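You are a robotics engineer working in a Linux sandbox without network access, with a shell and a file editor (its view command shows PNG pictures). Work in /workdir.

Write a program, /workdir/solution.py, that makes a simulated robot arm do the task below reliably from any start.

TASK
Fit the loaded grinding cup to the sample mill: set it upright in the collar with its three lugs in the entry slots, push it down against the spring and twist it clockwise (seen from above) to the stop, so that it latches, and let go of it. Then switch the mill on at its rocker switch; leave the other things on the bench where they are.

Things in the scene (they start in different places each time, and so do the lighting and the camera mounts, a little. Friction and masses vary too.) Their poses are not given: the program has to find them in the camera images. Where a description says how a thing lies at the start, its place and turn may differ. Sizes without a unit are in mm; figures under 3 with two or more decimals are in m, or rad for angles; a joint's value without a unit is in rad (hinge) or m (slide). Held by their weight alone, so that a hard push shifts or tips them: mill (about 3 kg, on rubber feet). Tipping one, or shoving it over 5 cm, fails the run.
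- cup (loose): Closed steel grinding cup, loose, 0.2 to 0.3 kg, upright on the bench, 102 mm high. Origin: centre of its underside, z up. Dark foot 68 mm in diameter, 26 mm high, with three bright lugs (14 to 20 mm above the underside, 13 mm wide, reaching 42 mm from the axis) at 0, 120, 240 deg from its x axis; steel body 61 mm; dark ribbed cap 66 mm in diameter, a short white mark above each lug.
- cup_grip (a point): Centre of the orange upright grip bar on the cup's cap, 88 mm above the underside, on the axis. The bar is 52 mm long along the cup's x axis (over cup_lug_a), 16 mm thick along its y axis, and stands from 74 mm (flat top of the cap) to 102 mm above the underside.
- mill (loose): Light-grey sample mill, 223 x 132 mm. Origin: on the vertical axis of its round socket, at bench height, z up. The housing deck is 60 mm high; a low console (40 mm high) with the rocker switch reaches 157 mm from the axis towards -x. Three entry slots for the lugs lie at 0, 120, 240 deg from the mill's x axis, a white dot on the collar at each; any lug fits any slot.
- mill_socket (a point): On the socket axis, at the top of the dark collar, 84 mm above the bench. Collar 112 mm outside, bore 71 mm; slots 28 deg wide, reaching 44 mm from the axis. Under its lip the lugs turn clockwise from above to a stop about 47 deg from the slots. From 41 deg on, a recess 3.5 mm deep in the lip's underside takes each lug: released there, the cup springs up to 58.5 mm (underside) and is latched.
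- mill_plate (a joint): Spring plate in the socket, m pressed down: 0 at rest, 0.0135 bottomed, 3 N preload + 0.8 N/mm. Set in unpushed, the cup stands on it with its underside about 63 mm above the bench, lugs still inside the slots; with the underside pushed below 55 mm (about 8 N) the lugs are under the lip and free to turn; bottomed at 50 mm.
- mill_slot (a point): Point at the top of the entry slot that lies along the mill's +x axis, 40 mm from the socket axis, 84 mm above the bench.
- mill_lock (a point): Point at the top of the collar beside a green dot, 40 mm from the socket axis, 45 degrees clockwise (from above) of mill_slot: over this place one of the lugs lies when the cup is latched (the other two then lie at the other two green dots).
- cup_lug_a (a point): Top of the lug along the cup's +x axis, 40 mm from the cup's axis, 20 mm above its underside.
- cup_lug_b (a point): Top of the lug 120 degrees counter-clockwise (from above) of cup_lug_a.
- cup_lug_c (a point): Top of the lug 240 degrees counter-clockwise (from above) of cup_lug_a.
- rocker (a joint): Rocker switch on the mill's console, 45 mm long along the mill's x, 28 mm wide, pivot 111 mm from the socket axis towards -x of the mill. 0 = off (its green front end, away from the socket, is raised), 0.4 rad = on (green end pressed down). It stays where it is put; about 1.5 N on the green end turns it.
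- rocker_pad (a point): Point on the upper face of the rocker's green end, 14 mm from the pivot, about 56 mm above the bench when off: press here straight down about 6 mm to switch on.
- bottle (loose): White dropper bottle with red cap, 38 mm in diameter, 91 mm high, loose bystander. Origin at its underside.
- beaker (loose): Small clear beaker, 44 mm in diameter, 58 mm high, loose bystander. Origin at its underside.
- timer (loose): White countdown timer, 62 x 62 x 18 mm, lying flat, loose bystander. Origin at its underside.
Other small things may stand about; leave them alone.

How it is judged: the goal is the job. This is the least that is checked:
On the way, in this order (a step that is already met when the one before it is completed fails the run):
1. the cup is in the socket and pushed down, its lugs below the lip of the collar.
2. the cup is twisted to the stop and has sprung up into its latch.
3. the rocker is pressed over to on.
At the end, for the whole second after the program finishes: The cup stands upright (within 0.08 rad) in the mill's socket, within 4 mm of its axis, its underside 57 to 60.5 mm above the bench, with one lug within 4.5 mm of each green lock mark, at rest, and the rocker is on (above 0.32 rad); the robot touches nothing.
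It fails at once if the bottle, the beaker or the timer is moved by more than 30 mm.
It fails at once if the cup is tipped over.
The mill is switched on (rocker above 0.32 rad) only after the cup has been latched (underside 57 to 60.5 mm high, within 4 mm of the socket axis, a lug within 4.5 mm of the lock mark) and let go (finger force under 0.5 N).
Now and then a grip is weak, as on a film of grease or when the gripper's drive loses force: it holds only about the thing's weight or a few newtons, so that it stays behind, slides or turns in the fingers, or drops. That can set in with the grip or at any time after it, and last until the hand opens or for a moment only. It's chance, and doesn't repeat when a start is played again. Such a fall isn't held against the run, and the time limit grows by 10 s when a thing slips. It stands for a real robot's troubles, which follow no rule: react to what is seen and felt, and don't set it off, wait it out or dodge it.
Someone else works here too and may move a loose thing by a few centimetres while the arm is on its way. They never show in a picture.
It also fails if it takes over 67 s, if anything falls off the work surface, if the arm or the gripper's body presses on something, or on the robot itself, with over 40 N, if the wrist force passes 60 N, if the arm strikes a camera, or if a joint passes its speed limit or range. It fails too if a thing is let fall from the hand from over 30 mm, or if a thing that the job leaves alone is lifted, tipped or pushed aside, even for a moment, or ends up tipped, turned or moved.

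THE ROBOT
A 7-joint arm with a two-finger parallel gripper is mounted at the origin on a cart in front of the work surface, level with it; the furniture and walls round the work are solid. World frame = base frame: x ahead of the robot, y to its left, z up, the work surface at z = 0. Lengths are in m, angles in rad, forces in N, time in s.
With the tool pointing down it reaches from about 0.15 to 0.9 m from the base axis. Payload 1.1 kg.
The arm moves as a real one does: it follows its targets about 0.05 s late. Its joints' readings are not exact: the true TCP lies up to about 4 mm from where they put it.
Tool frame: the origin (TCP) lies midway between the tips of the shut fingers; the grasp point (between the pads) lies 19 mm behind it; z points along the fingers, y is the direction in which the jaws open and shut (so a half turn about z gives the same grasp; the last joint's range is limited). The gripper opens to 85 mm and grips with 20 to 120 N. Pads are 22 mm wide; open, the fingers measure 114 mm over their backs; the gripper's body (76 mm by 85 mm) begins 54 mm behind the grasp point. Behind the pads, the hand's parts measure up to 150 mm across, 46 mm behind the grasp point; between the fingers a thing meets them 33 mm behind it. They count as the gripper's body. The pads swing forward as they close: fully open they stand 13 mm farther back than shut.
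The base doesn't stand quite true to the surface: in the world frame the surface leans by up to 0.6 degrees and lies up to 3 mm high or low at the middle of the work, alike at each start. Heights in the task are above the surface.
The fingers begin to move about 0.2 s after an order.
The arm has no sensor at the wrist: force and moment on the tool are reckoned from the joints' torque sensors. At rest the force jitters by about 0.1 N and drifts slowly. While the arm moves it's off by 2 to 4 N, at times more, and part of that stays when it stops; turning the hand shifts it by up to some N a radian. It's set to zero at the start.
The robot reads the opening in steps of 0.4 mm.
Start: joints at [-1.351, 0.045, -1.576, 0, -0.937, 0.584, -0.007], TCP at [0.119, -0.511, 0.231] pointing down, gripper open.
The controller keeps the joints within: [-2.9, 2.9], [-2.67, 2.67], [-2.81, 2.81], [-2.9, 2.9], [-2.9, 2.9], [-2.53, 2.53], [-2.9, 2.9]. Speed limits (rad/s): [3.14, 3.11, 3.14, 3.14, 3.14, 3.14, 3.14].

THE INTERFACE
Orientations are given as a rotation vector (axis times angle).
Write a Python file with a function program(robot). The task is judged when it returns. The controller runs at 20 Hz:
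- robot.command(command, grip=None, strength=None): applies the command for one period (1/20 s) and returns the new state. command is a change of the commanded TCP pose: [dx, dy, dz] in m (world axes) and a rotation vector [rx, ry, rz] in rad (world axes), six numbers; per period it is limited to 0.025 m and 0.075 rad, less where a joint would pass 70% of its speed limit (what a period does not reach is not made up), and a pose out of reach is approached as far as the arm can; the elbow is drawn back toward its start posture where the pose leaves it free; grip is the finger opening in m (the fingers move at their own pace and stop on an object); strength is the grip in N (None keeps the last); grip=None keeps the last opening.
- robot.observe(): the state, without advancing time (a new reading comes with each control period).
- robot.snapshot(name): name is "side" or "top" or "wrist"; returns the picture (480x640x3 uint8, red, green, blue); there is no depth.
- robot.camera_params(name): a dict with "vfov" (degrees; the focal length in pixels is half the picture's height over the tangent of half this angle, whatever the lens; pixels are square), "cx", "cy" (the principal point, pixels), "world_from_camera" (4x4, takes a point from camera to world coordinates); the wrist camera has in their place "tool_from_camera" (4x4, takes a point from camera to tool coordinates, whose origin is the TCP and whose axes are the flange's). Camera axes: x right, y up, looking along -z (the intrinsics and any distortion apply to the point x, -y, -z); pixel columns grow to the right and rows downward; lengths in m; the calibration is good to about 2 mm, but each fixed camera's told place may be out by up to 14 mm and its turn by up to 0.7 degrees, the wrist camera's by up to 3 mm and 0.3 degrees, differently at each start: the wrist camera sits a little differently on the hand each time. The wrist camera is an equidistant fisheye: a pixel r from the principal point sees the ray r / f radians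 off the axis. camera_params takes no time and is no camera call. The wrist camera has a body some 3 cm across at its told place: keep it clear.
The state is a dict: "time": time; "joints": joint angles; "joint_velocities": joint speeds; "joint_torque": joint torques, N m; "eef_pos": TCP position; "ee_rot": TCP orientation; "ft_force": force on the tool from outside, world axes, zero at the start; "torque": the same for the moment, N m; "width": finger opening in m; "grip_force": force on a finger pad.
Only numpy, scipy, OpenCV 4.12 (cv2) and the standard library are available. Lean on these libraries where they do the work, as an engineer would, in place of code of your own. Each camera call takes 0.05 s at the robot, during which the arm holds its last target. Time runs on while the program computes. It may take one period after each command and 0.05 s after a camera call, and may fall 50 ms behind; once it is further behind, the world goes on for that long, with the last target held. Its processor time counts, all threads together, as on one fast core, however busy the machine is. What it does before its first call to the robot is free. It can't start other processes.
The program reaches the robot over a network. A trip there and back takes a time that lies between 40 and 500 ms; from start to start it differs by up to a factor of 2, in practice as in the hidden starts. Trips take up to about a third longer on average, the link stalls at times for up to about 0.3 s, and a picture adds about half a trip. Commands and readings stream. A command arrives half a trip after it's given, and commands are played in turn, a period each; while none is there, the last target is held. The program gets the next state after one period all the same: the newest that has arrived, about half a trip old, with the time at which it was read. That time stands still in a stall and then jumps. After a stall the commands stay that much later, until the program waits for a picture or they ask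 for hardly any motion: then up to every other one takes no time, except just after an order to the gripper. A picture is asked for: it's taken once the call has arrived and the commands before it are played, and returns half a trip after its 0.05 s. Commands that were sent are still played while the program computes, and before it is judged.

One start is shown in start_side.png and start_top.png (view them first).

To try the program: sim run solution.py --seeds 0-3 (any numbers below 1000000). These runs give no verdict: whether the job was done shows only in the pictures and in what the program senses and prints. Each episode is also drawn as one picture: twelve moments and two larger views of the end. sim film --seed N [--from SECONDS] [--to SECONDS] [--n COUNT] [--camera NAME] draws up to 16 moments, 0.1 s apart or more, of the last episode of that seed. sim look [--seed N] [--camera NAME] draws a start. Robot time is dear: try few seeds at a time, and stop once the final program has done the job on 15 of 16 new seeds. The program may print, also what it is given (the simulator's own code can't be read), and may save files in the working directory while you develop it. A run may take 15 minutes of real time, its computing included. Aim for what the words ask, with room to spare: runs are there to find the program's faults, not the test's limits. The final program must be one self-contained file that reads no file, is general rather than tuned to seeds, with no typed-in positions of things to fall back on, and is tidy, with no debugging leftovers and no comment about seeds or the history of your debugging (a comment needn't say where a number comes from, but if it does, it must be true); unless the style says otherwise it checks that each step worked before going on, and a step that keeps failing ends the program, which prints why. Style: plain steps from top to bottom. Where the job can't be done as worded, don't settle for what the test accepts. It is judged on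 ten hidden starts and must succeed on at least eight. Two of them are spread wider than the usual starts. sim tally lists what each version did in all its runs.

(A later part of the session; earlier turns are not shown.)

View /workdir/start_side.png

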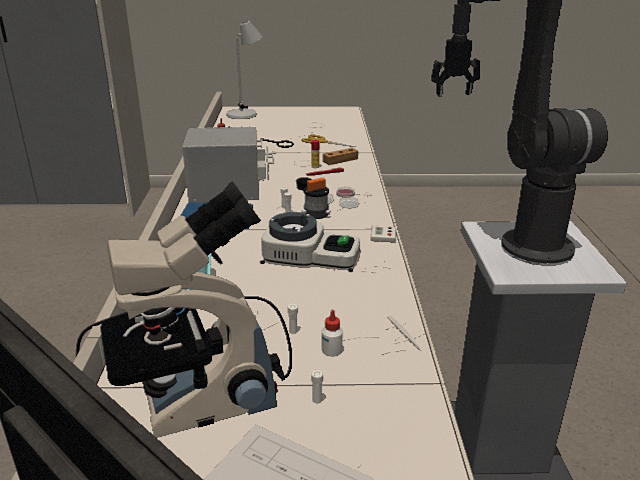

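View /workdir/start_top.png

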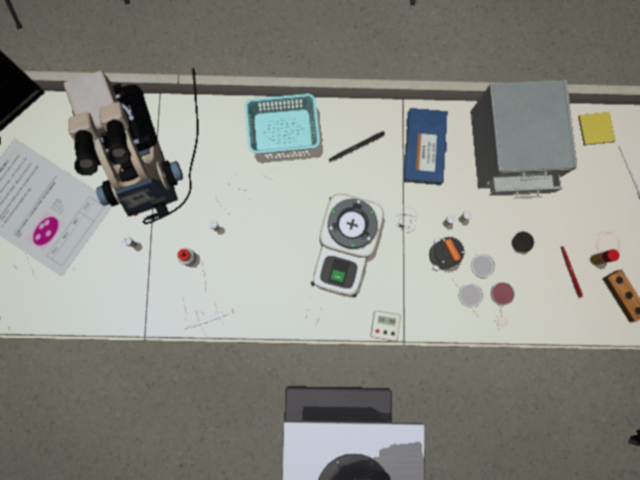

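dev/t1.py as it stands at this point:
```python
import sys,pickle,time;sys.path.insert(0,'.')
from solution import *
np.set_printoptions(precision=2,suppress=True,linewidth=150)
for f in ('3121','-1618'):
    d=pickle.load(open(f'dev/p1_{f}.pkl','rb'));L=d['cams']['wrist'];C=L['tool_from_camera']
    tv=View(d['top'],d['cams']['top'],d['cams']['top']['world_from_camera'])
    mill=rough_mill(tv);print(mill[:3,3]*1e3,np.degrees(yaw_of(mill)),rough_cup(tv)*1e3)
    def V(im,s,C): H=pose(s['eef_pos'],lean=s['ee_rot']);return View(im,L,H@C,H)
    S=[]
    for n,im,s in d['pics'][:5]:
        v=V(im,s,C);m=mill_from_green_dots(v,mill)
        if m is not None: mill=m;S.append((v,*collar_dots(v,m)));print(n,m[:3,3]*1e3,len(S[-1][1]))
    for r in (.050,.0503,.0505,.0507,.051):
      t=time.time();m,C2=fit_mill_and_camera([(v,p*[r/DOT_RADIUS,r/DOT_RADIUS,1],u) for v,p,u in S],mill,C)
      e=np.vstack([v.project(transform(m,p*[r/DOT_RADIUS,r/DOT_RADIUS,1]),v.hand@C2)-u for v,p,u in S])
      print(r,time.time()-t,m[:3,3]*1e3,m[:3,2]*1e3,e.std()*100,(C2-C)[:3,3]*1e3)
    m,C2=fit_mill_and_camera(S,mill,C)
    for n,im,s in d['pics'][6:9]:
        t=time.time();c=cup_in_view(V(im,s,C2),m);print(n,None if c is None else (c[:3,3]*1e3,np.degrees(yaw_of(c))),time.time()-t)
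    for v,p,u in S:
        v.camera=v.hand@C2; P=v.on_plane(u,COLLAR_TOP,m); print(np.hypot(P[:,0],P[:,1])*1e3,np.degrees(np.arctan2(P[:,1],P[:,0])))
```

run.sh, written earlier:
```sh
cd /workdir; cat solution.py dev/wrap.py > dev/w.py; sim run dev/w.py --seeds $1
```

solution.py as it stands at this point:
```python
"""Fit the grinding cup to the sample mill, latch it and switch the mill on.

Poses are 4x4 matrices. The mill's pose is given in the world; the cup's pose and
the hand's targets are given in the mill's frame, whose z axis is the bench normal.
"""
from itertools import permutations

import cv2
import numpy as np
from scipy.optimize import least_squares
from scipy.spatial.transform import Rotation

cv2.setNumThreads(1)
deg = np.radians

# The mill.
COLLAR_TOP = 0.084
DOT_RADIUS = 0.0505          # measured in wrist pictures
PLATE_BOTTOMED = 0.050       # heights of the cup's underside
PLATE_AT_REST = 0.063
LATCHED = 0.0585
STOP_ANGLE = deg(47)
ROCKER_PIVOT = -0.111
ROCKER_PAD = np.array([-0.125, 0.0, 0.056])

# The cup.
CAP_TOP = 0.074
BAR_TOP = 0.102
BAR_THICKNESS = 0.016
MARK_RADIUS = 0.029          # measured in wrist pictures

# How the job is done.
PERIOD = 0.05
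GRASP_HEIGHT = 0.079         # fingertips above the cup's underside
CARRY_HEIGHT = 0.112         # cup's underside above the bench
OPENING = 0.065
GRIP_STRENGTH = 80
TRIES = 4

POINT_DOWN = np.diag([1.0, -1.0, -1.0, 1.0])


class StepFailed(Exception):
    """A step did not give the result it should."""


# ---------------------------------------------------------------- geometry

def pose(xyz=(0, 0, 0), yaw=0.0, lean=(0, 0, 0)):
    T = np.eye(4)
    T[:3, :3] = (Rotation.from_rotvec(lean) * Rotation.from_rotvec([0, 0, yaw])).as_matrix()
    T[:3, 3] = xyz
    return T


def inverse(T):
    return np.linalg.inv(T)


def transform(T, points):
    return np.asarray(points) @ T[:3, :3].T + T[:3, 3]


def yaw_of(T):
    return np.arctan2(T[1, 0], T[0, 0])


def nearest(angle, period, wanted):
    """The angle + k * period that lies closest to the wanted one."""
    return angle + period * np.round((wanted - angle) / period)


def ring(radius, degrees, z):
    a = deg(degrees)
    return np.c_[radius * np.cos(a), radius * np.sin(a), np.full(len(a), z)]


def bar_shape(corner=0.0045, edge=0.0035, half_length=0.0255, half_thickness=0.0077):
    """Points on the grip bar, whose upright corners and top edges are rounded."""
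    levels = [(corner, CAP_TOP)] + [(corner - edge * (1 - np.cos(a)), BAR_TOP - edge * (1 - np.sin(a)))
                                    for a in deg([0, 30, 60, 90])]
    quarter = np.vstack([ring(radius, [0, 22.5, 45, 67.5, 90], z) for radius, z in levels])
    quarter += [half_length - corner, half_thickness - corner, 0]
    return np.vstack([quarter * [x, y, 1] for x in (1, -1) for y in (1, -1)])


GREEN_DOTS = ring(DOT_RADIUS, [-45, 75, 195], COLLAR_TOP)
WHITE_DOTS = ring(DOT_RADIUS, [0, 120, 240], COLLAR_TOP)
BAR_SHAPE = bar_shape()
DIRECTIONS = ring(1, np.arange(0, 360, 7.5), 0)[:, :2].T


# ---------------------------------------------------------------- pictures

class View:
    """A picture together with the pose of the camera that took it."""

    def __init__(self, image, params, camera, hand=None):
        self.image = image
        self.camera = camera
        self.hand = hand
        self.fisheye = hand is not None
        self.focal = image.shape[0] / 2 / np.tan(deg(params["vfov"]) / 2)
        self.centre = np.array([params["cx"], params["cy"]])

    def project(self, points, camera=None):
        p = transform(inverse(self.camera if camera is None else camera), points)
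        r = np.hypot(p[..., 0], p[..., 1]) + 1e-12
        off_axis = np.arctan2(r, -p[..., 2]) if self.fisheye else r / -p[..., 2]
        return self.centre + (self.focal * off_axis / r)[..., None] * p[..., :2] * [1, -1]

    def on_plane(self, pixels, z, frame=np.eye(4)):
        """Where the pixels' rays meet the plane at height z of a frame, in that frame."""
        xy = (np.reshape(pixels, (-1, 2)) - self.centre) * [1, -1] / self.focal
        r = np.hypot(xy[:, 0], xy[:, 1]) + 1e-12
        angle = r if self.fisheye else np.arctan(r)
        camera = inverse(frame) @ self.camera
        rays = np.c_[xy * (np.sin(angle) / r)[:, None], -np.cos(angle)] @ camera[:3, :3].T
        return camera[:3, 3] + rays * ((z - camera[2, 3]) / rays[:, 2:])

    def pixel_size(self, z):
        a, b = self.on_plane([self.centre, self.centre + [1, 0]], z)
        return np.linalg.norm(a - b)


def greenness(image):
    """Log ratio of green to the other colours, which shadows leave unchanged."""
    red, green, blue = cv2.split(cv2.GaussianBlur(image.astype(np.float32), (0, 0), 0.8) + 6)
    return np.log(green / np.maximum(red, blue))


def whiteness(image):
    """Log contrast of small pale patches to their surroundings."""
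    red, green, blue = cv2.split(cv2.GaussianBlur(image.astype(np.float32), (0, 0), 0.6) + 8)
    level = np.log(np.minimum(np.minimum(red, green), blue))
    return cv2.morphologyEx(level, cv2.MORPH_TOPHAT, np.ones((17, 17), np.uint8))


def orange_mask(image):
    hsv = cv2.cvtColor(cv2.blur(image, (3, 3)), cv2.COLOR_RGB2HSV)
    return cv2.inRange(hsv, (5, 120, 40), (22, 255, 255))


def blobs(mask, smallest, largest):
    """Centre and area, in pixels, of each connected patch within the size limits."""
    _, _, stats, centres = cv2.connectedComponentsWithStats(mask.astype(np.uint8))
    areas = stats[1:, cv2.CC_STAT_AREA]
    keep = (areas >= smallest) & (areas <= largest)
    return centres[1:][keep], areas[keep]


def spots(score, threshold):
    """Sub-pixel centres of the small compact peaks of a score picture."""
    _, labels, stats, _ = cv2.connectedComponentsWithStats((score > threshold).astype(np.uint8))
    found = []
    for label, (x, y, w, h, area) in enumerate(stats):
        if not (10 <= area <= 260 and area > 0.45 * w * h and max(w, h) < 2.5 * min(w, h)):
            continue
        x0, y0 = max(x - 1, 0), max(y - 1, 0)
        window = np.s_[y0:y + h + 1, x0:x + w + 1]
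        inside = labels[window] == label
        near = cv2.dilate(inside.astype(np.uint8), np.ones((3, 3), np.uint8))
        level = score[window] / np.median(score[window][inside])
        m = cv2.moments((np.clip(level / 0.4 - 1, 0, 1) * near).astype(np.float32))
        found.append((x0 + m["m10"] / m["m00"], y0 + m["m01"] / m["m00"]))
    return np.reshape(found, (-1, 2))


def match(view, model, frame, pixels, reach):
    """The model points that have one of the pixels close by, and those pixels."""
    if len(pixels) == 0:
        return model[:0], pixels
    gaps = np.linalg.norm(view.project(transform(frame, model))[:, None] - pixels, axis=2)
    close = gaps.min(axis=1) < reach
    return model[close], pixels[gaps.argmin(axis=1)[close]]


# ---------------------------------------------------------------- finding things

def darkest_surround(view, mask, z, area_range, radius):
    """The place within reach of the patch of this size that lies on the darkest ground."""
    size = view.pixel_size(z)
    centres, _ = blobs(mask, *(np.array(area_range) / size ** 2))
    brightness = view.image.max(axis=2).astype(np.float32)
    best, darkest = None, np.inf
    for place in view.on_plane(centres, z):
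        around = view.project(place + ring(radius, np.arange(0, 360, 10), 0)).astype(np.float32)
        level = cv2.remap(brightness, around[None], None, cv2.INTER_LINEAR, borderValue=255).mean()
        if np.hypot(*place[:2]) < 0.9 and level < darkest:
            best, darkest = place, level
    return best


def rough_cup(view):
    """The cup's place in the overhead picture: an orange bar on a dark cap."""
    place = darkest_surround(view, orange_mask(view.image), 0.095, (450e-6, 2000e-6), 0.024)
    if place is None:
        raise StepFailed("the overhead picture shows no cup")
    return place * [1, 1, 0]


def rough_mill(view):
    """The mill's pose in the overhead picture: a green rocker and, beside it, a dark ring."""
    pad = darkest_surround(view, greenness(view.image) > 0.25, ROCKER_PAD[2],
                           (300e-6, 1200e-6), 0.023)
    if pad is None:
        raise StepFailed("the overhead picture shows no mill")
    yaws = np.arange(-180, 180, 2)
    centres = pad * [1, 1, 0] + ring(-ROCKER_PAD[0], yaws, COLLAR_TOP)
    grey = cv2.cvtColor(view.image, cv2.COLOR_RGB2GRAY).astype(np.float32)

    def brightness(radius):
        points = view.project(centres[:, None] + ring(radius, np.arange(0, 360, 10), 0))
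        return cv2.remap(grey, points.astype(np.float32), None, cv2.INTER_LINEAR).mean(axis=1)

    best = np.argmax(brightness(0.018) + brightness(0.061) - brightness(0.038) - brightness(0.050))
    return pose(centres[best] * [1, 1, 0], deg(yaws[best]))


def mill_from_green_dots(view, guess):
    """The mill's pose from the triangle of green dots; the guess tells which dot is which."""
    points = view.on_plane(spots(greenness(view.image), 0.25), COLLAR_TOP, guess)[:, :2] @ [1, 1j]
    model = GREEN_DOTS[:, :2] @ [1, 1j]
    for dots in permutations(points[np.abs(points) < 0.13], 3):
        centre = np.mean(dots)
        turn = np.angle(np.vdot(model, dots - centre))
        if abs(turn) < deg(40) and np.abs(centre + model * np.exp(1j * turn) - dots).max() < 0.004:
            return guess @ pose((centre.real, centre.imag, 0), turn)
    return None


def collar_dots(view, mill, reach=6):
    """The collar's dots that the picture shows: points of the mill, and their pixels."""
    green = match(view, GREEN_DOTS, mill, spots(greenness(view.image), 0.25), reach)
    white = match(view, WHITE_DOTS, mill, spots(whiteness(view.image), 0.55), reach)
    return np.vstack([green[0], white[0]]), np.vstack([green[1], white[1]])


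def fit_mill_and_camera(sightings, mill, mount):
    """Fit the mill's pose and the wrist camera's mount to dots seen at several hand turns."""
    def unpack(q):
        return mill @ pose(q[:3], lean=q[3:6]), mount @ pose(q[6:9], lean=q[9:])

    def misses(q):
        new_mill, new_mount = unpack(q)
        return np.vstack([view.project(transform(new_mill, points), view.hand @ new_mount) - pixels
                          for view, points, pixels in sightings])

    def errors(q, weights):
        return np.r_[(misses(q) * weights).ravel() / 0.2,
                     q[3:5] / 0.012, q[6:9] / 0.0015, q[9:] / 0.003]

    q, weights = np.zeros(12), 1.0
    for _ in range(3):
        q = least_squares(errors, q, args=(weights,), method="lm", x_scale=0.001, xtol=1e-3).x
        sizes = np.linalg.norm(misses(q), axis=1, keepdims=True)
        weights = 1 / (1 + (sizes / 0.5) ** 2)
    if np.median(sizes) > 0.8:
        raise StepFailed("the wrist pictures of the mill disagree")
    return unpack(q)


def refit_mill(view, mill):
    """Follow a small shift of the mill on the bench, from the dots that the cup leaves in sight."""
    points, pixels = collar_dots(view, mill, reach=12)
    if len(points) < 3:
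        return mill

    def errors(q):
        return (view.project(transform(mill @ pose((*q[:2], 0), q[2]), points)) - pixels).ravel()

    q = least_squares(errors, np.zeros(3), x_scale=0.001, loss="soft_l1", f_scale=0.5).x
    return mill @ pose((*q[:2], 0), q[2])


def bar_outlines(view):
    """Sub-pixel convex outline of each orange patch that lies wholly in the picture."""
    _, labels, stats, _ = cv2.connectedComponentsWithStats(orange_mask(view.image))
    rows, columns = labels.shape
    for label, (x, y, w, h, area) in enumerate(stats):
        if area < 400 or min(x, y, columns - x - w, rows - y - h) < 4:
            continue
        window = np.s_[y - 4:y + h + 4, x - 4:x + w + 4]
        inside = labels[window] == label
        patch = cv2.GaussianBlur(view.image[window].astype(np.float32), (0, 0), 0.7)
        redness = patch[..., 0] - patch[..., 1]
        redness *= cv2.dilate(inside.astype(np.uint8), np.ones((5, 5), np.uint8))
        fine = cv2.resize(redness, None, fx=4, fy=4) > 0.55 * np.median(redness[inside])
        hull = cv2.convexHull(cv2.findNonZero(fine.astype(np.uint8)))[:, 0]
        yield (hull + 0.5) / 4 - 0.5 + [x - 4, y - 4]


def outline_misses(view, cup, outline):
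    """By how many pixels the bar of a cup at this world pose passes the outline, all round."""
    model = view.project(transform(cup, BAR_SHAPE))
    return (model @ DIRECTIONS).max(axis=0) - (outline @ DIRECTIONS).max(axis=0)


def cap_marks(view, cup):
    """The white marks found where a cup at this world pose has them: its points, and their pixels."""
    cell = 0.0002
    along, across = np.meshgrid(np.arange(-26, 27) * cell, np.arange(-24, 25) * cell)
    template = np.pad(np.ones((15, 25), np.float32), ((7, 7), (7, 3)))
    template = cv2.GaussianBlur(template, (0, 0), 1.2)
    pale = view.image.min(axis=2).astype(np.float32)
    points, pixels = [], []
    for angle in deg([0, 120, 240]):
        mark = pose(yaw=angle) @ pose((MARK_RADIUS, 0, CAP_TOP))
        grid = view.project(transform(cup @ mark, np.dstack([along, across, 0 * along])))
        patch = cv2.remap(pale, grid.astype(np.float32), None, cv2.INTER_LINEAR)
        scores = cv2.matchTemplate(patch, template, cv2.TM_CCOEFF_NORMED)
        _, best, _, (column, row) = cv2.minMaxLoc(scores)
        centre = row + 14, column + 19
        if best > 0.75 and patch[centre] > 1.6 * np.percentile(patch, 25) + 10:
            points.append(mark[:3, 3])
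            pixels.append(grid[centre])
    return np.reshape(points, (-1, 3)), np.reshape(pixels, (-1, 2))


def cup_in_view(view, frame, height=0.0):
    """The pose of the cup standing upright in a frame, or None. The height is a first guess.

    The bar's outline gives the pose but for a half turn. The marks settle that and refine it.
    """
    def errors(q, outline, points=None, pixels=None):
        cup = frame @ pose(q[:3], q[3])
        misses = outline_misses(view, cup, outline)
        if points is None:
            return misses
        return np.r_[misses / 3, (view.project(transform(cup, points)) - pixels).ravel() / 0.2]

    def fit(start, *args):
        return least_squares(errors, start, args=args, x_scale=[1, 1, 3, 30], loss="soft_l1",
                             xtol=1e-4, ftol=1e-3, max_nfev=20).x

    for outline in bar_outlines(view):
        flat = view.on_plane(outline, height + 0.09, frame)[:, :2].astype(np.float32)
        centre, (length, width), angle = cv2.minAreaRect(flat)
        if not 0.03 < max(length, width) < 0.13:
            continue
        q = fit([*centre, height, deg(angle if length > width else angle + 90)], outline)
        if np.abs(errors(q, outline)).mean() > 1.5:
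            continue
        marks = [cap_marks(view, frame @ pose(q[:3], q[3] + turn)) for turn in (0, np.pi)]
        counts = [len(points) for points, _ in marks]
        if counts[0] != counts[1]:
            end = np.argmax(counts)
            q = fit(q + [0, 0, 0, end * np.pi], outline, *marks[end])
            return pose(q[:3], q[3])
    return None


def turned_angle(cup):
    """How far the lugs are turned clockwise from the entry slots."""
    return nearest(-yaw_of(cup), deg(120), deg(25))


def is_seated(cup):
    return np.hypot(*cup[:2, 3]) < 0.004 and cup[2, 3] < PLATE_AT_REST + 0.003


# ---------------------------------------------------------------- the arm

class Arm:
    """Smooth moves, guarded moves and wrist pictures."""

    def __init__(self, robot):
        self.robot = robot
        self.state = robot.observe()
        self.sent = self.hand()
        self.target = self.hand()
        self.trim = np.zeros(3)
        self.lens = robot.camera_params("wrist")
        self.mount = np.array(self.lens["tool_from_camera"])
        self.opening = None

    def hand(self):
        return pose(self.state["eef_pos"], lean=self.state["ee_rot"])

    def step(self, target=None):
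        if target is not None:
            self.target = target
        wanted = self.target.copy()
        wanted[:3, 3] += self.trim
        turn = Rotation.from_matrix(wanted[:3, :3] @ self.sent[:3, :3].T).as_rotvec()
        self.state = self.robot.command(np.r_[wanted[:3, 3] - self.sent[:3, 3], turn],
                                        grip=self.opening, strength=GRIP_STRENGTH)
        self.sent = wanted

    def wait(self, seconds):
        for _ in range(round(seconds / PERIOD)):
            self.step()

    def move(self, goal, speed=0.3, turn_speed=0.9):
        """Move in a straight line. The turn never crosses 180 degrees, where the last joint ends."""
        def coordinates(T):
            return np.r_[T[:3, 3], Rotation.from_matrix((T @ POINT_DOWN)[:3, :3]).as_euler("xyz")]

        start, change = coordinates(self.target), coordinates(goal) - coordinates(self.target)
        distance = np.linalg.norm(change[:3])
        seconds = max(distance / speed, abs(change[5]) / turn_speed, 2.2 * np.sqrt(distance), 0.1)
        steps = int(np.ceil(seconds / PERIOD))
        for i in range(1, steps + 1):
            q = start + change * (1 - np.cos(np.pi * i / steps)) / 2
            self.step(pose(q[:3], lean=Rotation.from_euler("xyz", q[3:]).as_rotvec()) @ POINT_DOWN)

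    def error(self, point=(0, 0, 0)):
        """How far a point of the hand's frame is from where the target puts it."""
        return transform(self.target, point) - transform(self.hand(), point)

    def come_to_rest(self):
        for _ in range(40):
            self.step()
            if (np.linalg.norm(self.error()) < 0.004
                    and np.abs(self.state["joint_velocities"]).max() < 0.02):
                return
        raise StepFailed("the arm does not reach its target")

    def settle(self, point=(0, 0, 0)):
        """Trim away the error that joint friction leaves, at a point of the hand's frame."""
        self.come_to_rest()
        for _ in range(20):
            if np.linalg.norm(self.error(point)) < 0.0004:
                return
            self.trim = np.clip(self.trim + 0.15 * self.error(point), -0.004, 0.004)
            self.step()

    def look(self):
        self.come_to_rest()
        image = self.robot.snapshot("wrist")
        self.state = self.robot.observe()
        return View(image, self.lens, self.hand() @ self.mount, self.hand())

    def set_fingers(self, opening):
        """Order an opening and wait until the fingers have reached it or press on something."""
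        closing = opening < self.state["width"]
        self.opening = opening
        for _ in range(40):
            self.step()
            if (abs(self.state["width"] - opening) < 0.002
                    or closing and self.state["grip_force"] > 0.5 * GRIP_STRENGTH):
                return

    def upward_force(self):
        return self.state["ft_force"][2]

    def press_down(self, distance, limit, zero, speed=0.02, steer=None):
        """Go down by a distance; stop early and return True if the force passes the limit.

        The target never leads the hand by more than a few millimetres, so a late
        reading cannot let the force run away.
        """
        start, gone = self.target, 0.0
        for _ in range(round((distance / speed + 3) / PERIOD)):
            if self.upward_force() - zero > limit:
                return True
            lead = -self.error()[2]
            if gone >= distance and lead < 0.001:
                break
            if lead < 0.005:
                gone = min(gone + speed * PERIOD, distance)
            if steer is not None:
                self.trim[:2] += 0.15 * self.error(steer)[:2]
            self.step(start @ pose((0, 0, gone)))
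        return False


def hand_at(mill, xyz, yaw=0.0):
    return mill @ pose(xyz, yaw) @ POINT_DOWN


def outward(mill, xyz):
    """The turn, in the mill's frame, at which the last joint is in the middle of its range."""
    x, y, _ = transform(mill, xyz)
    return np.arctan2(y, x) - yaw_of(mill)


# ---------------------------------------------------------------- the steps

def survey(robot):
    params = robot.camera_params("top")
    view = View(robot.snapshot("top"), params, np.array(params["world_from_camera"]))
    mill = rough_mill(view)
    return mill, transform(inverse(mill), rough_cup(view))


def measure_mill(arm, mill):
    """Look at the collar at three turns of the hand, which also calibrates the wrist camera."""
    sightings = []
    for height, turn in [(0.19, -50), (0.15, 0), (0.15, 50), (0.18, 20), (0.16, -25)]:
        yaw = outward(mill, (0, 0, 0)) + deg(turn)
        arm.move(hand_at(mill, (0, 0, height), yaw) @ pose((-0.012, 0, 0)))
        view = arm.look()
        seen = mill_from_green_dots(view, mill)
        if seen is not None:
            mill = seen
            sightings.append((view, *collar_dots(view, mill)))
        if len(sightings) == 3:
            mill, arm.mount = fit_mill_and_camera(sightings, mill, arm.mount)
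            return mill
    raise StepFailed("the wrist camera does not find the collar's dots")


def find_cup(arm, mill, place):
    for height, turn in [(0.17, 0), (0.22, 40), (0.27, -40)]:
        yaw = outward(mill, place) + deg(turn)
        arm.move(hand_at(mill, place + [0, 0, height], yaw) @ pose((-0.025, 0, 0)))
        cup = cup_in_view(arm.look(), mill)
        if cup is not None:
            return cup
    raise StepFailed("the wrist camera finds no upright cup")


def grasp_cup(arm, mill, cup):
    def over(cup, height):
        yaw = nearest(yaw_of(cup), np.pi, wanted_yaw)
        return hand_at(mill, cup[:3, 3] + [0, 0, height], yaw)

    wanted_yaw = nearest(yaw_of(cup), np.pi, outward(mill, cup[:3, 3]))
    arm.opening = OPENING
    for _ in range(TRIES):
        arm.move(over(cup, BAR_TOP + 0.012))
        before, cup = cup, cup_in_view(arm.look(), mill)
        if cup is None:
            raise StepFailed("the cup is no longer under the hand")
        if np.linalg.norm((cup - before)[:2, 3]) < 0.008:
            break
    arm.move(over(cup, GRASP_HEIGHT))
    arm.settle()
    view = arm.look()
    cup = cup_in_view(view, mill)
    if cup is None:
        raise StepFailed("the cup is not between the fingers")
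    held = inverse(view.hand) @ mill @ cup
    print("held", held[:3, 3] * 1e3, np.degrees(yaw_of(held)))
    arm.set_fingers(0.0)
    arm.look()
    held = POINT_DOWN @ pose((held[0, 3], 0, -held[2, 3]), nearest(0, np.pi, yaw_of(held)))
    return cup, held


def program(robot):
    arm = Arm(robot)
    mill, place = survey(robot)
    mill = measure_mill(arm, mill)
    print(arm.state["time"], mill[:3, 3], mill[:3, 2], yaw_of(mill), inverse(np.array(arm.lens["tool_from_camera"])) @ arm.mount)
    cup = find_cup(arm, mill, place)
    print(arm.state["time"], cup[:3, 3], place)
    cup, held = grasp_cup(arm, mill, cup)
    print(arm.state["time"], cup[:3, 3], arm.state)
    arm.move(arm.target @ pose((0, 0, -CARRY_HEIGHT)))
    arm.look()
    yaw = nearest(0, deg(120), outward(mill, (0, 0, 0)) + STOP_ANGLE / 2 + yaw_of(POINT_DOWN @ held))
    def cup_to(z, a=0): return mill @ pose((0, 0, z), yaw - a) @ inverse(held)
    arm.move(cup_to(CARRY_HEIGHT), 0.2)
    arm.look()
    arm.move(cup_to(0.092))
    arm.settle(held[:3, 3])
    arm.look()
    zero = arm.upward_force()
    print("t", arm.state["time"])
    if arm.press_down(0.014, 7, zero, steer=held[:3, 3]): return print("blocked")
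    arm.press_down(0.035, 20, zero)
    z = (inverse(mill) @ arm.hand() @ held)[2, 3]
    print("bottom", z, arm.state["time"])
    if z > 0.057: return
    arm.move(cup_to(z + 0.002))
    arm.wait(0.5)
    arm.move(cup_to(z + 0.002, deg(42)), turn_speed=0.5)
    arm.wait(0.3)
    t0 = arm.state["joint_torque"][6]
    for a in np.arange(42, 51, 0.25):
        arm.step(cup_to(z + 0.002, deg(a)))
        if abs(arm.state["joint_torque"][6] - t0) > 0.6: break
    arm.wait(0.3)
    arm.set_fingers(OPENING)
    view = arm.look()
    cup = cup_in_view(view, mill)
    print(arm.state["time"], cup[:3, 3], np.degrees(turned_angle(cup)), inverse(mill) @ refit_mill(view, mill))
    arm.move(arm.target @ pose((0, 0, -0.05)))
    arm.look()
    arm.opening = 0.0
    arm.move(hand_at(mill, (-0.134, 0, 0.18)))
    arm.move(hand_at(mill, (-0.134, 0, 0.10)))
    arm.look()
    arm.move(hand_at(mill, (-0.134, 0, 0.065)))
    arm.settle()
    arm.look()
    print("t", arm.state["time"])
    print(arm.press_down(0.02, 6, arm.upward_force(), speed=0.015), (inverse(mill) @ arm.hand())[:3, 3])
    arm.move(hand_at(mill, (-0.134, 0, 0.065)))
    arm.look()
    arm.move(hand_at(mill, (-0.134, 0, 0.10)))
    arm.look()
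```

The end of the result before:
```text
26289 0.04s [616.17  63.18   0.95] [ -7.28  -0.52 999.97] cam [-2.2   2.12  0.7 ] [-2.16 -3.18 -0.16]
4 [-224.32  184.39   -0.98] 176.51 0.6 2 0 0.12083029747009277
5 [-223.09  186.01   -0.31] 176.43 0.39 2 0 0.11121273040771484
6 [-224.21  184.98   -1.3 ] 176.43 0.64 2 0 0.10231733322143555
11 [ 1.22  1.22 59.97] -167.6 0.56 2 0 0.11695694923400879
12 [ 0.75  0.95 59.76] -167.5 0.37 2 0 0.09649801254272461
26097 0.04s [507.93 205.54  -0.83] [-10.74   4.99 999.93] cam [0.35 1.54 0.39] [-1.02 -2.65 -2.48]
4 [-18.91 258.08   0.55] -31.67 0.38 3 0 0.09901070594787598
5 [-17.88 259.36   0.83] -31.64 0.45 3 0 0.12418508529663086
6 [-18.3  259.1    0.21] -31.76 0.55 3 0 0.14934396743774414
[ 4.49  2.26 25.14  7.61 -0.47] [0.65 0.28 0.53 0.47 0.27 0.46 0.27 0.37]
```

```bash
cd /workdir; python3 - <<'E'
s=open('solution.py').read()
s=s.replace('''    T[:3, :3] = (Rotation.from_rotvec(lean) * Rotation.from_rotvec([0, 0, yaw])).as_matrix()
''','''    T[:3, :3] = cv2.Rodrigues(np.array(lean, float))[0] @ cv2.Rodrigues(np.array([0.0, 0.0, yaw]))[0]
''')
s=s.replace('''def bar_shape(corner=0.0045, edge=0.0035, half_length=0.0255, half_thickness=0.0077):
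    """Points on the grip bar, whose upright corners and top edges are rounded."""
''','''def bar_shape(corner=0.0045, edge=0.003, half_length=0.0252, half_thickness=0.0076):
    """Points on the rounded grip bar, sized to its outline as the wrist pictures show it."""
''')
s=s.replace("pose((MARK_RADIUS, 0, CAP_TOP))","pose((MARK_RADIUS, 0, MARK_HEIGHT))")
a=s.index('# The mill.'); b=s.index('POINT_DOWN =')
s=s[:a]+'''# The mill.
COLLAR_TOP = 0.084
DOT_RADIUS = 0.0505          # measured in wrist pictures
STOP_ANGLE = deg(47)
ROCKER_PAD = np.array([-0.125, 0.0, 0.056])

# Heights of the cup's underside in the socket.
BOTTOMED = 0.050
LATCHED = 0.0585
ON_PLATE = 0.063

# The cup.
CAP_TOP = 0.074
BAR_TOP = 0.102
MARK_RADIUS = 0.029          # measured in wrist pictures
MARK_HEIGHT = 0.0745

# How the job is done.
PERIOD = 0.05
GRASP_HEIGHT = 0.078         # fingertips above the cup's underside
CARRY_HEIGHT = 0.110         # cup's underside above the bench
ENTRY_HEIGHT = 0.091
OPENING = 0.070
GRIP_STRENGTH = 80
TRIES = 4

'''+s[b:]
a=s.index('def turned_angle')
s=s[:a]+'''def turned_angle(cup):
    """How far the lugs are turned clockwise from the entry slots."""
    return nearest(-yaw_of(cup), deg(120), deg(25))


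def is_seated(cup):
    return np.hypot(*cup[:2, 3]) < 0.005 and cup[2, 3] < ON_PLATE + 0.004


def is_latched(cup):
    return (is_seated(cup) and abs(cup[2, 3] - LATCHED) < 0.003
            and abs(turned_angle(cup) - STOP_ANGLE) < deg(3.5))


def rocker_slope(view, mill):
    """How steeply the rocker's green end rises away from its pivot; negative when switched on.

    Seen from the side, the slope shears the green face's image on a level plane.
    """
    pixels = np.argwhere(greenness(view.image) > 0.25)[:, ::-1]
    points = view.on_plane(pixels, ROCKER_PAD[2], mill) - ROCKER_PAD
    points = points[np.abs(points).max(axis=1) < 0.03]
    if len(points) < 200:
        raise StepFailed("the wrist camera does not see the rocker")
    eye = (inverse(mill) @ view.camera)[:3, 3] - ROCKER_PAD
    shear = np.polyfit(points[:, 0], points[:, 1], 1)[0]
    return shear * eye[2] / eye[1]


# ---------------------------------------------------------------- the arm

class Arm:
    """Smooth moves, guarded moves and wrist pictures."""

    def __init__(self, robot):
        self.robot = robot
        self.state = robot.observe()
        self.sent = self.hand()
        self.target = self.hand()
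        self.trim = np.zeros(3)          # added to the target, against joint friction
        self.lens = robot.camera_params("wrist")
        self.mount = np.array(self.lens["tool_from_camera"])
        self.opening = OPENING
        self.held = None                 # the cup's pose in the hand's frame while it is gripped

    def hand(self):
        return pose(self.state["eef_pos"], lean=self.state["ee_rot"])

    def step(self, target=None):
        if target is not None:
            self.target = target
        wanted = self.target.copy()
        wanted[:3, 3] += self.trim
        turn = Rotation.from_matrix(wanted[:3, :3] @ self.sent[:3, :3].T).as_rotvec()
        self.state = self.robot.command(np.r_[wanted[:3, 3] - self.sent[:3, 3], turn],
                                        grip=self.opening, strength=GRIP_STRENGTH)
        self.sent = wanted
        if self.held is not None and self.state["width"] < 0.008:
            self.held = None
            raise StepFailed("the cup slipped out of the fingers")

    def move(self, goal, speed=0.3, turn_speed=0.9):
        """Move in a straight line, never turning through 180 degrees, where the last joint ends."""
        def coordinates(T):
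            return np.r_[T[:3, 3], Rotation.from_matrix((T @ POINT_DOWN)[:3, :3]).as_euler("xyz")]

        start = coordinates(self.target)
        change = coordinates(goal) - start
        distance = np.linalg.norm(change[:3])
        seconds = max(distance / speed, abs(change[5]) / turn_speed, 2.5 * np.sqrt(distance), 0.1)
        steps = int(np.ceil(seconds / PERIOD))
        for i in range(1, steps + 1):
            q = start + change * (1 - np.cos(np.pi * i / steps)) / 2
            self.step(pose(q[:3], lean=Rotation.from_euler("xyz", q[3:]).as_rotvec()) @ POINT_DOWN)

    def rise(self, distance):
        self.move(self.target @ pose((0, 0, -distance)))

    def error(self):
        """How far the held cup's underside, or else the fingertips, are from their target."""
        point = np.zeros(3) if self.held is None else self.held[:3, 3]
        return transform(self.target, point) - transform(self.hand(), point)

    def come_to_rest(self):
        for _ in range(50):
            self.step()
            turn = Rotation.from_matrix((inverse(self.target) @ self.hand())[:3, :3]).magnitude()
            if (np.linalg.norm(self.error()) < 0.008 and turn < 0.03
                    and np.abs(self.state["joint_velocities"]).max() < 0.015):
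                return
        raise StepFailed("the arm does not come to rest at its target")

    def steer(self):
        """Trim away part of the sideways error."""
        self.trim[:2] = np.clip(self.trim[:2] + 0.15 * self.error()[:2], -0.004, 0.004)

    def settle(self):
        self.come_to_rest()
        for _ in range(20):
            if np.linalg.norm(self.error()[:2]) < 0.0004:
                return
            self.steer()
            self.step()

    def look(self):
        self.come_to_rest()
        image = self.robot.snapshot("wrist")
        self.state = self.robot.observe()
        return View(image, self.lens, self.hand() @ self.mount, self.hand())

    def wait_until(self, condition, seconds):
        for _ in range(round(seconds / PERIOD)):
            self.step()
            if condition(self.state):
                return True
        return False

    def open_fingers(self):
        self.held = None
        self.opening = OPENING
        if not self.wait_until(lambda state: state["width"] > OPENING - 0.005, 3):
            raise StepFailed("the fingers do not open")

    def upward_force(self):
        return self.state["ft_force"][2]

    def press_down(self, distance, speed, limit, zero, steer=False):
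        """Go down by a distance. If the force passes the limit, stop there and return True.

        The target never leads the hand by more than a few millimetres, so late readings
        cannot let the force run away.
        """
        start, gone = self.target, 0.0
        for _ in range(round((2 * distance / speed + 3) / PERIOD)):
            lead = -self.error()[2]
            if self.upward_force() - zero > limit:
                self.step(self.target @ pose((0, 0, -lead - 0.0015)))
                return True
            if gone >= distance:
                return False
            if lead < 0.0055:
                gone = min(gone + speed * PERIOD, distance)
            if steer:
                self.steer()
            self.step(start @ pose((0, 0, gone)))
        raise StepFailed("the arm does not go down")


def hand_at(mill, xyz, yaw=0.0):
    return mill @ pose(xyz, yaw) @ POINT_DOWN


def outward(mill, xyz=(0, 0, 0)):
    """The hand's turn, in the mill's frame, that puts the last joint in the middle of its range."""
    x, y, _ = transform(mill, xyz)
    return np.arctan2(y, x) - yaw_of(mill)


def held_cup(arm, mill):
    return inverse(mill) @ arm.hand() @ arm.held


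# ---------------------------------------------------------------- the steps

def survey(robot):
    """Rough places from the overhead camera: the mill's pose, and the cup's place beside it."""
    params = robot.camera_params("top")
    for _ in range(TRIES):
        view = View(robot.snapshot("top"), params, np.array(params["world_from_camera"]))
        mill, cup = rough_mill(view), rough_cup(view)
        if mill is not None and cup is not None:
            return mill, transform(inverse(mill), cup)
    raise StepFailed("the overhead camera does not find both the mill and the cup")


def measure_mill(arm, mill):
    """Look at the collar at three turns of the hand, which also calibrates the wrist camera."""
    sightings = []
    for height, turn in [(0.19, -60), (0.15, 0), (0.15, 60), (0.18, 25), (0.16, -30)]:
        arm.move(hand_at(mill, (0, 0, height), outward(mill) + deg(turn)) @ pose((-0.012, 0, 0)))
        view = arm.look()
        seen = mill_from_green_dots(view, mill)
        if seen is not None:
            mill = seen
            sightings.append((view, *collar_dots(view, mill)))
        if len(sightings) == 3:
            mill, arm.mount = fit_mill_and_camera(sightings, mill, arm.mount)
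            return mill
    raise StepFailed("the wrist camera does not find the collar's dots")


def find_cup(arm, mill, place):
    """Look for the cup from above a place, from other angles if need be."""
    for height, turn in [(0.17, 0), (0.21, 45), (0.17, -45)]:
        yaw = outward(mill, place) + deg(turn)
        arm.move(hand_at(mill, place + [0, 0, height], yaw) @ pose((-0.025, 0, 0)))
        view = arm.look()
        cup = cup_in_view(view, mill)
        if cup is not None:
            return cup
        rough = rough_cup(view)
        if rough is not None:
            place = np.r_[transform(inverse(mill), rough)[:2], place[2]]
    raise StepFailed("the wrist camera finds no upright cup")


def grasp_cup(arm, mill, cup):
    """Grip the bar, looking again on the way in case the cup is moved. Returns the cup's pose."""
    yaw = outward(mill, cup[:3, 3])
    for _ in range(TRIES):
        yaw = nearest(yaw_of(cup), np.pi, yaw)
        arm.move(hand_at(mill, cup[:3, 3] + [0, 0, BAR_TOP + 0.008], yaw))
        before, cup = cup, cup_in_view(arm.look(), mill, cup[2, 3])
        if cup is None:
            raise StepFailed("the cup is no longer under the hand")
        if np.linalg.norm((cup - before)[:3, 3]) < 0.008:
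            break

    arm.move(hand_at(mill, cup[:3, 3] + [0, 0, BAR_TOP + 0.004], nearest(yaw_of(cup), np.pi, yaw)))
    if arm.press_down(BAR_TOP + 0.004 - GRASP_HEIGHT, 0.03, 8, arm.upward_force(), steer=True):
        raise StepFailed("the fingers met something on the way down to the bar")
    view = arm.look()
    cup = cup_in_view(view, mill, cup[2, 3])
    if cup is None:
        raise StepFailed("the cup is not between the fingers")
    seen = inverse(view.hand @ POINT_DOWN) @ mill @ cup
    end = nearest(0, np.pi, yaw_of(seen))
    print("DBG grasp", seen[:3, 3] * 1e3, np.degrees(yaw_of(seen)), cup[:3, 3] * 1e3, arm.state["time"])
    if np.abs(seen[:3, 3] + [0, 0, GRASP_HEIGHT]).max() > 0.005 or abs(yaw_of(seen) - end) > deg(6):
        raise StepFailed("the bar is not centred between the fingers")

    arm.opening = 0.0
    firm = arm.wait_until(lambda state: state["grip_force"] > 0.7 * GRIP_STRENGTH, 1.6)
    if not firm or not 0.011 < arm.state["width"] < 0.019:
        raise StepFailed("the fingers have no firm grip on the bar")
    arm.held = POINT_DOWN @ pose(seen[:3, 3] * [1, 0, 1], end)
    return cup


def check_grip(arm, view):
    """Measure how the cup sits in the hand. It may have sunk a little, but not shifted or turned."""
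    expected = POINT_DOWN @ arm.held
    seen = cup_in_view(view, view.hand @ POINT_DOWN, expected[2, 3])
    if seen is None:
        raise StepFailed("the cup does not hang upright in the hand")
    change = inverse(expected) @ seen
    print("DBG held", (seen - expected)[:3, 3] * 1e3, np.degrees(yaw_of(change)), arm.state["time"])
    arm.held = POINT_DOWN @ pose((expected[0, 3], *seen[1:3, 3]), yaw_of(seen))
    if (seen[2, 3] < -GRASP_HEIGHT - 0.013 or np.hypot(*change[:2, 3]) > 0.003
            or abs(yaw_of(change)) > deg(5)):
        raise StepFailed("the cup has slipped in the fingers")


def carry_to_socket(arm, mill):
    """Bring the cup just above the socket, lugs over the slots. Returns the mill as seen there."""
    def cup_over_socket(height):
        return mill @ pose((0, 0, height), yaw) @ inverse(arm.held)

    yaw = nearest(0, deg(120), outward(mill) + STOP_ANGLE / 2 + yaw_of(POINT_DOWN @ arm.held))
    arm.rise(max(CARRY_HEIGHT - held_cup(arm, mill)[2, 3], 0))
    check_grip(arm, arm.look())
    arm.move(cup_over_socket(CARRY_HEIGHT), speed=0.15)
    check_grip(arm, arm.look())
    arm.move(cup_over_socket(ENTRY_HEIGHT))
    view = arm.look()
    check_grip(arm, view)
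    old = mill
    mill = refit_mill(view, mill)
    print("DBG refit", (inverse(old) @ mill)[:2, 3] * 1e3, np.degrees(yaw_of(inverse(old) @ mill)), len(collar_dots(view, mill)[0]))
    arm.move(cup_over_socket(ENTRY_HEIGHT))
    arm.settle()
    return mill


def push_cup_down(arm, mill):
    """Lower the cup into the socket and against the spring until the plate bottoms."""
    zero = arm.upward_force()
    to_bore = held_cup(arm, mill)[2, 3] - (COLLAR_TOP - 0.008)
    if to_bore > 0 and arm.press_down(to_bore, 0.012, 7, zero, steer=True):
        raise StepFailed("the cup's foot met the collar")
    # The spring gives up to 14 N. The extra travel allows for the bar sliding in the fingers.
    travel = held_cup(arm, mill)[2, 3] - BOTTOMED + 0.02
    already_pushed = is_seated(held_cup(arm, mill)) and turned_angle(held_cup(arm, mill)) > deg(8)
    if not arm.press_down(travel, 0.013, 12 if already_pushed else 19, zero):
        raise StepFailed("the spring plate was not felt")
    print("DBG bottom", held_cup(arm, mill)[:3, 3] * 1e3, arm.state["time"])
    if held_cup(arm, mill)[2, 3] > BOTTOMED + 0.006:
        raise StepFailed("the cup stopped before its lugs were under the lip")


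def twist_cup(arm, mill):
    """Turn the cup clockwise about its axis: briskly most of the way, then slowly to the stop."""
    def turned_to(angle):
        return cup @ pose(yaw=start - angle) @ inverse(arm.held)

    cup = arm.target @ arm.held
    start = turned_angle(inverse(mill) @ cup)
    slow_from = max(STOP_ANGLE - deg(5), start)
    arm.move(turned_to(slow_from), turn_speed=0.5)
    arm.come_to_rest()
    zero = arm.state["torque"][2]
    for angle in np.arange(slow_from, STOP_ANGLE + deg(7), deg(0.25)):
        arm.step(turned_to(angle))
        if arm.state["torque"][2] - zero > 0.35:
            print("DBG stop", np.degrees(turned_angle(held_cup(arm, mill))), arm.state["time"])
            arm.step(turned_to(turned_angle(held_cup(arm, mill))))
            return
    print("The stop was not felt; the picture will tell whether the cup got there.")


def release_cup(arm, mill):
    """Let go, and see that the cup has sprung up into its latch. Returns the mill as seen there."""
    arm.open_fingers()
    arm.rise(0.035)
    view = arm.look()
    mill = refit_mill(view, mill)
    cup = cup_in_view(view, mill, LATCHED)
    if cup is not None: print("DBG latch", cup[:3, 3] * 1e3, np.degrees(turned_angle(cup)), arm.state["time"])
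    if cup is None or not is_latched(cup):
        raise StepFailed("the cup has not latched")
    return mill


def back_off(arm, mill, bench_place):
    """After a failed step: leave the cup where it can stand, and lift the open hand clear.

    Returns the place from which to look for the cup again.
    """
    try:
        if arm.held is not None and not is_seated(held_cup(arm, mill)):
            arm.rise(max(CARRY_HEIGHT - held_cup(arm, mill)[2, 3], 0))
            yaw = yaw_of(held_cup(arm, mill))
            for height in (CARRY_HEIGHT, 0.022):
                arm.move(mill @ pose(bench_place + [0, 0, height], yaw) @ inverse(arm.held), 0.15)
            arm.come_to_rest()
            arm.press_down(0.03, 0.015, 6, arm.upward_force())
    except StepFailed as failure:
        print(f"While setting the cup down: {failure}.")
    arm.open_fingers()
    x, y, z = (inverse(mill) @ arm.target)[:3, 3]
    place = np.array([x, y, 0.05 if np.hypot(x, y) < 0.18 else 0.0])
    arm.rise(max(place[2] + 0.16 - z, 0))
    return place


def fit_cup(arm, mill, place):
    """Latch the cup in the mill, starting over from wherever it is if a step fails."""
    bench_place = place
    for _ in range(TRIES):
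        try:
            cup = find_cup(arm, mill, place)
            if is_latched(cup):
                return mill
            cup = grasp_cup(arm, mill, cup)
            if cup[2, 3] < 0.01:
                bench_place = cup[:3, 3]
            if not is_seated(cup):
                mill = carry_to_socket(arm, mill)
            push_cup_down(arm, mill)
            twist_cup(arm, mill)
            return release_cup(arm, mill)
        except StepFailed as failure:
            print(f"At {arm.state['time']:.1f} s: {failure}.")
            place = back_off(arm, mill, bench_place)
    raise StepFailed(f"the cup is not latched after {TRIES} tries")


def switch_on(arm, mill):
    """Press the rocker's green end with shut fingers, then see from the side that it went over."""
    # The flat fingertips are set outward so that their inner edge keeps its leverage.
    x = ROCKER_PAD[0] - 0.009
    yaw = nearest(0, np.pi, outward(mill))
    side = -np.sign(mill[1, 3])
    arm.rise(0.015)
    arm.opening = 0.0
    arm.move(hand_at(mill, (x, 0, LATCHED + BAR_TOP + 0.02), yaw))
    arm.move(hand_at(mill, (x, side * 0.11, 0.14), yaw)); print("DBG before", rocker_slope(arm.look(), mill)); arm.move(hand_at(mill, (x, 0, 0.14), yaw))
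    for _ in range(TRIES):
        arm.move(hand_at(mill, (x, 0, ROCKER_PAD[2] + 0.007), yaw))
        arm.settle()
        stopped = arm.press_down(0.024, 0.008, 7, arm.upward_force(), steer=True)
        print("DBG rocker", stopped, (inverse(mill) @ arm.hand())[:3, 3] * 1e3)
        arm.move(hand_at(mill, (x, 0, 0.12), yaw))
        arm.move(hand_at(mill, (x, side * 0.11, 0.14), yaw))
        slope = rocker_slope(arm.look(), mill)
        print("DBG slope", slope)
        if stopped:
            return
        print("The rocker has not gone over.")
        arm.move(hand_at(mill, (x, 0, 0.12), yaw))
    raise StepFailed(f"the rocker is not on after {TRIES} presses")


def program(robot):
    arm = Arm(robot)
    try:
        mill, cup_place = survey(robot)
        mill = measure_mill(arm, mill)
        print("DBG mill", mill[:3, 3] * 1e3, mill[:2, 2] * 1e3, np.degrees(yaw_of(mill)), (arm.mount - arm.lens["tool_from_camera"])[:3, 3] * 1e3)
        mill = fit_cup(arm, mill, cup_place)
        switch_on(arm, mill)
        print("Done: the cup is latched and the mill is on.")
    except StepFailed as failure:
        print(f"Giving up: {failure}.")
'''
s=s.replace('''    """The cup's place in the overhead picture: an orange bar on a dark cap."""''','''    """The cup's rough place in the world, or None: an orange bar on a dark cap."""''')
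s=s.replace('''    if place is None:
        raise StepFailed("the overhead picture shows no cup")
    return place * [1, 1, 0]''','''    return None if place is None else place * [1, 1, 0]''')
s=s.replace('''    """The mill's pose in the overhead picture: a green rocker and, beside it, a dark ring."""''','''    """The mill's rough pose, or None: a green rocker and, beside it, a dark ring."""''')
s=s.replace('''        raise StepFailed("the overhead picture shows no mill")''','''        return None''')
open('solution.py','w').write(s)
E
python3 dev/t3.py; python3 dev/t1.py | grep '^c'; bash dev/run.sh 1-4
```

```text
26289 0.05s [616.17  63.18   0.95] [ -7.28  -0.52 999.97] cam [-2.2   2.12  0.7 ] [-2.16 -3.18 -0.16]
4 [-224.32  184.37   -1.14] 176.58 0.66 2 0 0.12419652938842773
5 [-223.11  186.11   -0.78] 176.28 0.41 2 0 0.13031816482543945
6 [-224.34  185.06   -1.97] 176.25 0.67 2 0 0.11192798614501953
11 [ 1.37  1.25 59.68] -167.46 0.7 2 0 0.1515665054321289
12 [ 0.7   0.83 59.12] -167.42 0.44 2 0 0.12214279174804688
26097 0.06s [507.93 205.54  -0.83] [-10.74   4.99 999.93] cam [0.35 1.54 0.39] [-1.02 -2.65 -2.48]
4 [-18.75 258.2    0.8 ] -31.69 0.49 3 0 0.09852075576782227
5 [-17.89 259.41   0.3 ] -31.67 0.47 3 0 0.09217023849487305
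6 [-18.   258.93   0.2 ] -31.69 0.77 3 0 0.10777831077575684
[ 4.45  2.17 25.    7.58  0.13] [0.7  0.27 0.5  0.57 0.35 0.52 0.28 0.46]
c20 (array([-223.8 ,  185.26,    0.5 ]), np.float64(176.33530992373753)) 0.07547569274902344
c13 (array([-223.58,  185.64,    0.81]), np.float64(176.29524739789963)) 0.07158279418945312
c13a (array([-224.33,  185.57,    0.48]), np.float64(176.34662866332357)) 0.06247520446777344
c20 (array([ -83.81, -260.61,    1.01]), np.float64(-29.190699457630593)) 0.06869649887084961
c13 (array([ -83.94, -260.78,    0.16]), np.float64(-29.281653732360038)) 0.06459498405456543
c13a (array([ -84.19, -260.56,    0.03]), np.float64(-29.274329885171948)) 0.06490659713745117
seed 1: ran (35.5 s, 0.49 s of it while the program computed)
  peaks (forces smoothed over 0.04 s; joint_speed as a share of its limit): {'wrist_N': 24.58, 'joint_speed': 0.45}
  printed:
    DBG mill [508.0955 205.503   -0.9492] [-10.6238   4.103 ] 18.031492992150152 [2.0563 0.7806 0.036 ]
    DBG grasp [ -0.2126   0.4935 -78.6934] -0.020881147815912784 [-18.1087 258.7689  -0.3442] 11.5833
    DBG held [0.4781 0.3197 0.7159] 0.2152463234399863 13.3833
    DBG held [0.4376 0.0037 0.1502] 0.14873085560991414 15.4417
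    DBG held [ 0.3298 -0.0452 -0.3244] 0.02163984431945119 16.175
    DBG refit [0.1166 0.3749] -0.4167076460056077 4
    DBG bottom [ 0.6699 -0.3975 49.5832] 20.45
    DBG stop 47.51032242364476 23.4
    DBG latch [ 0.7804 -0.1811 58.7542] 47.70402894683458 24.9083
    DBG before 0.28214032870771943
    DBG rocker True [-134.102     0.2251   49.3167]
    DBG slope -0.009740960334560761
    Done: the cup is latched and the mill is on.
    LOG 26097
seed 2: ran (35.57 s, 0.91 s of it while the program computed)
  peaks (forces smoothed over 0.04 s; joint_speed as a share of its limit): {'wrist_N': 31.32, 'joint_speed': 0.44}; upsets: ['cup was moved 19 mm at 7.8 s']
  printed:
    DBG mill [602.6623 198.0257  -0.6558] [-10.9927   2.4692] -16.45559413847709 [ 2.8132 -1.4391 -0.0123]
    DBG grasp [  0.7811  -0.1048 -77.8082] -179.91137470214608 [-114.2841  121.2749    0.5851] 11.425
    DBG held [-0.3036  0.4411 -0.6499] -0.20561355235696516 13.2167
    DBG held [-0.2962  0.0046 -0.0908] 0.0021694827020224574 14.7583
    DBG held [-0.2576 -0.0057  0.0691] -0.023879680659101597 15.3917
    DBG refit [ 0.4543 -0.0214] 0.4192495194210913 4
    DBG bottom [ 0.7548  0.6097 49.9099] 20.3833
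    DBG stop 49.4709036371303 23.8333
    DBG latch [ 0.8729  0.2105 59.3509] 47.28107486646445 25.3917
    DBG before 0.27696607485400526
    DBG rocker True [-135.1409   -0.86     50.4259]
    DBG slope 0.03368064356021268
    Done: the cup is latched and the mill is on.
    LOG 55515
seed 3: ran (34.11 s, 0.77 s of it while the program computed)
  peaks (forces smoothed over 0.04 s; joint_speed as a share of its limit): {'wrist_N': 22.58, 'joint_speed': 0.51}; upsets: ['cup was moved 25 mm at 2.5 s']
  printed:
    DBG mill [540.8404  99.8553   0.2307] [-8.8056  2.8722] 3.361713773578828 [ 0.8916 -0.9509  0.0476]
    DBG grasp [ -0.3254   0.1543 -79.9797] 0.0642532178323432 [ 50.8109 162.7489  -0.4263] 10.7
    DBG held [-0.29   -0.281  -0.0677] 0.7930901629952631 12.5917
    DBG held [-0.4458  0.3073 -0.5766] -0.6627382008408703 14.05
    DBG held [-0.4253  0.1088  0.0673] -0.003724925941298376 14.8167
    DBG refit [0.1    0.2189] -0.1480561280268429 3
    DBG bottom [ 0.4915  0.4273 48.7648] 19.175
    DBG stop 48.22406510856228 22.325
    DBG latch [ 0.7179 -0.0247 58.7186] 47.801278864805546 23.8333
    DBG before 0.22073511871031176
    DBG rocker True [-134.0889    0.0016   48.54  ]
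    DBG slope 0.018366416740965886
    Done: the cup is latched and the mill is on.
    LOG 99318
seed 4: ran (34.79 s, 0.62 s of it while the program computed)
  peaks (forces smoothed over 0.04 s; joint_speed as a share of its limit): {'wrist_N': 21.03, 'joint_speed': 0.42}
  printed:
    DBG mill [599.1075  66.0512  -2.5529] [-11.4689   3.6632] -16.607477231789677 [ 0.399  -0.7563  0.0453]
    DBG grasp [  0.5609   0.2299 -78.1001] 0.17047626594184148 [-171.9899  265.5352    0.1783] 11.0083
    DBG held [-0.2318 -0.2438 -0.757 ] 0.5998075393584252 12.8333
    DBG held [-0.0374  0.031   0.2225] 0.18243081771350578 15.2167
    DBG held [-0.0122 -0.0494  0.1496] -0.05581788879340691 15.8417
    DBG refit [0.2618 0.5296] -0.5066799186801724 4
    DBG bottom [ 0.5324 -0.4728 49.2913] 20.4
    DBG stop 47.55484637576374 23.35
    DBG latch [ 0.3018 -0.5919 59.0443] 47.31418006291932 24.8333
    DBG before 0.2899060633243354
    DBG rocker True [-133.3934   -0.3198   52.7496]
    DBG slope -0.01052729404430913
    Done: the cup is latched and the mill is on.
    LOG 65028
seed 1 drawn, picture: /workdir/pics/film_9_1.png
seed 2 drawn, picture: /workdir/pics/film_9_2.png
seed 3 drawn, picture: /workdir/pics/film_9_3.png
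seed 4 drawn, picture: /workdir/pics/film_9_4.png
4 run
```

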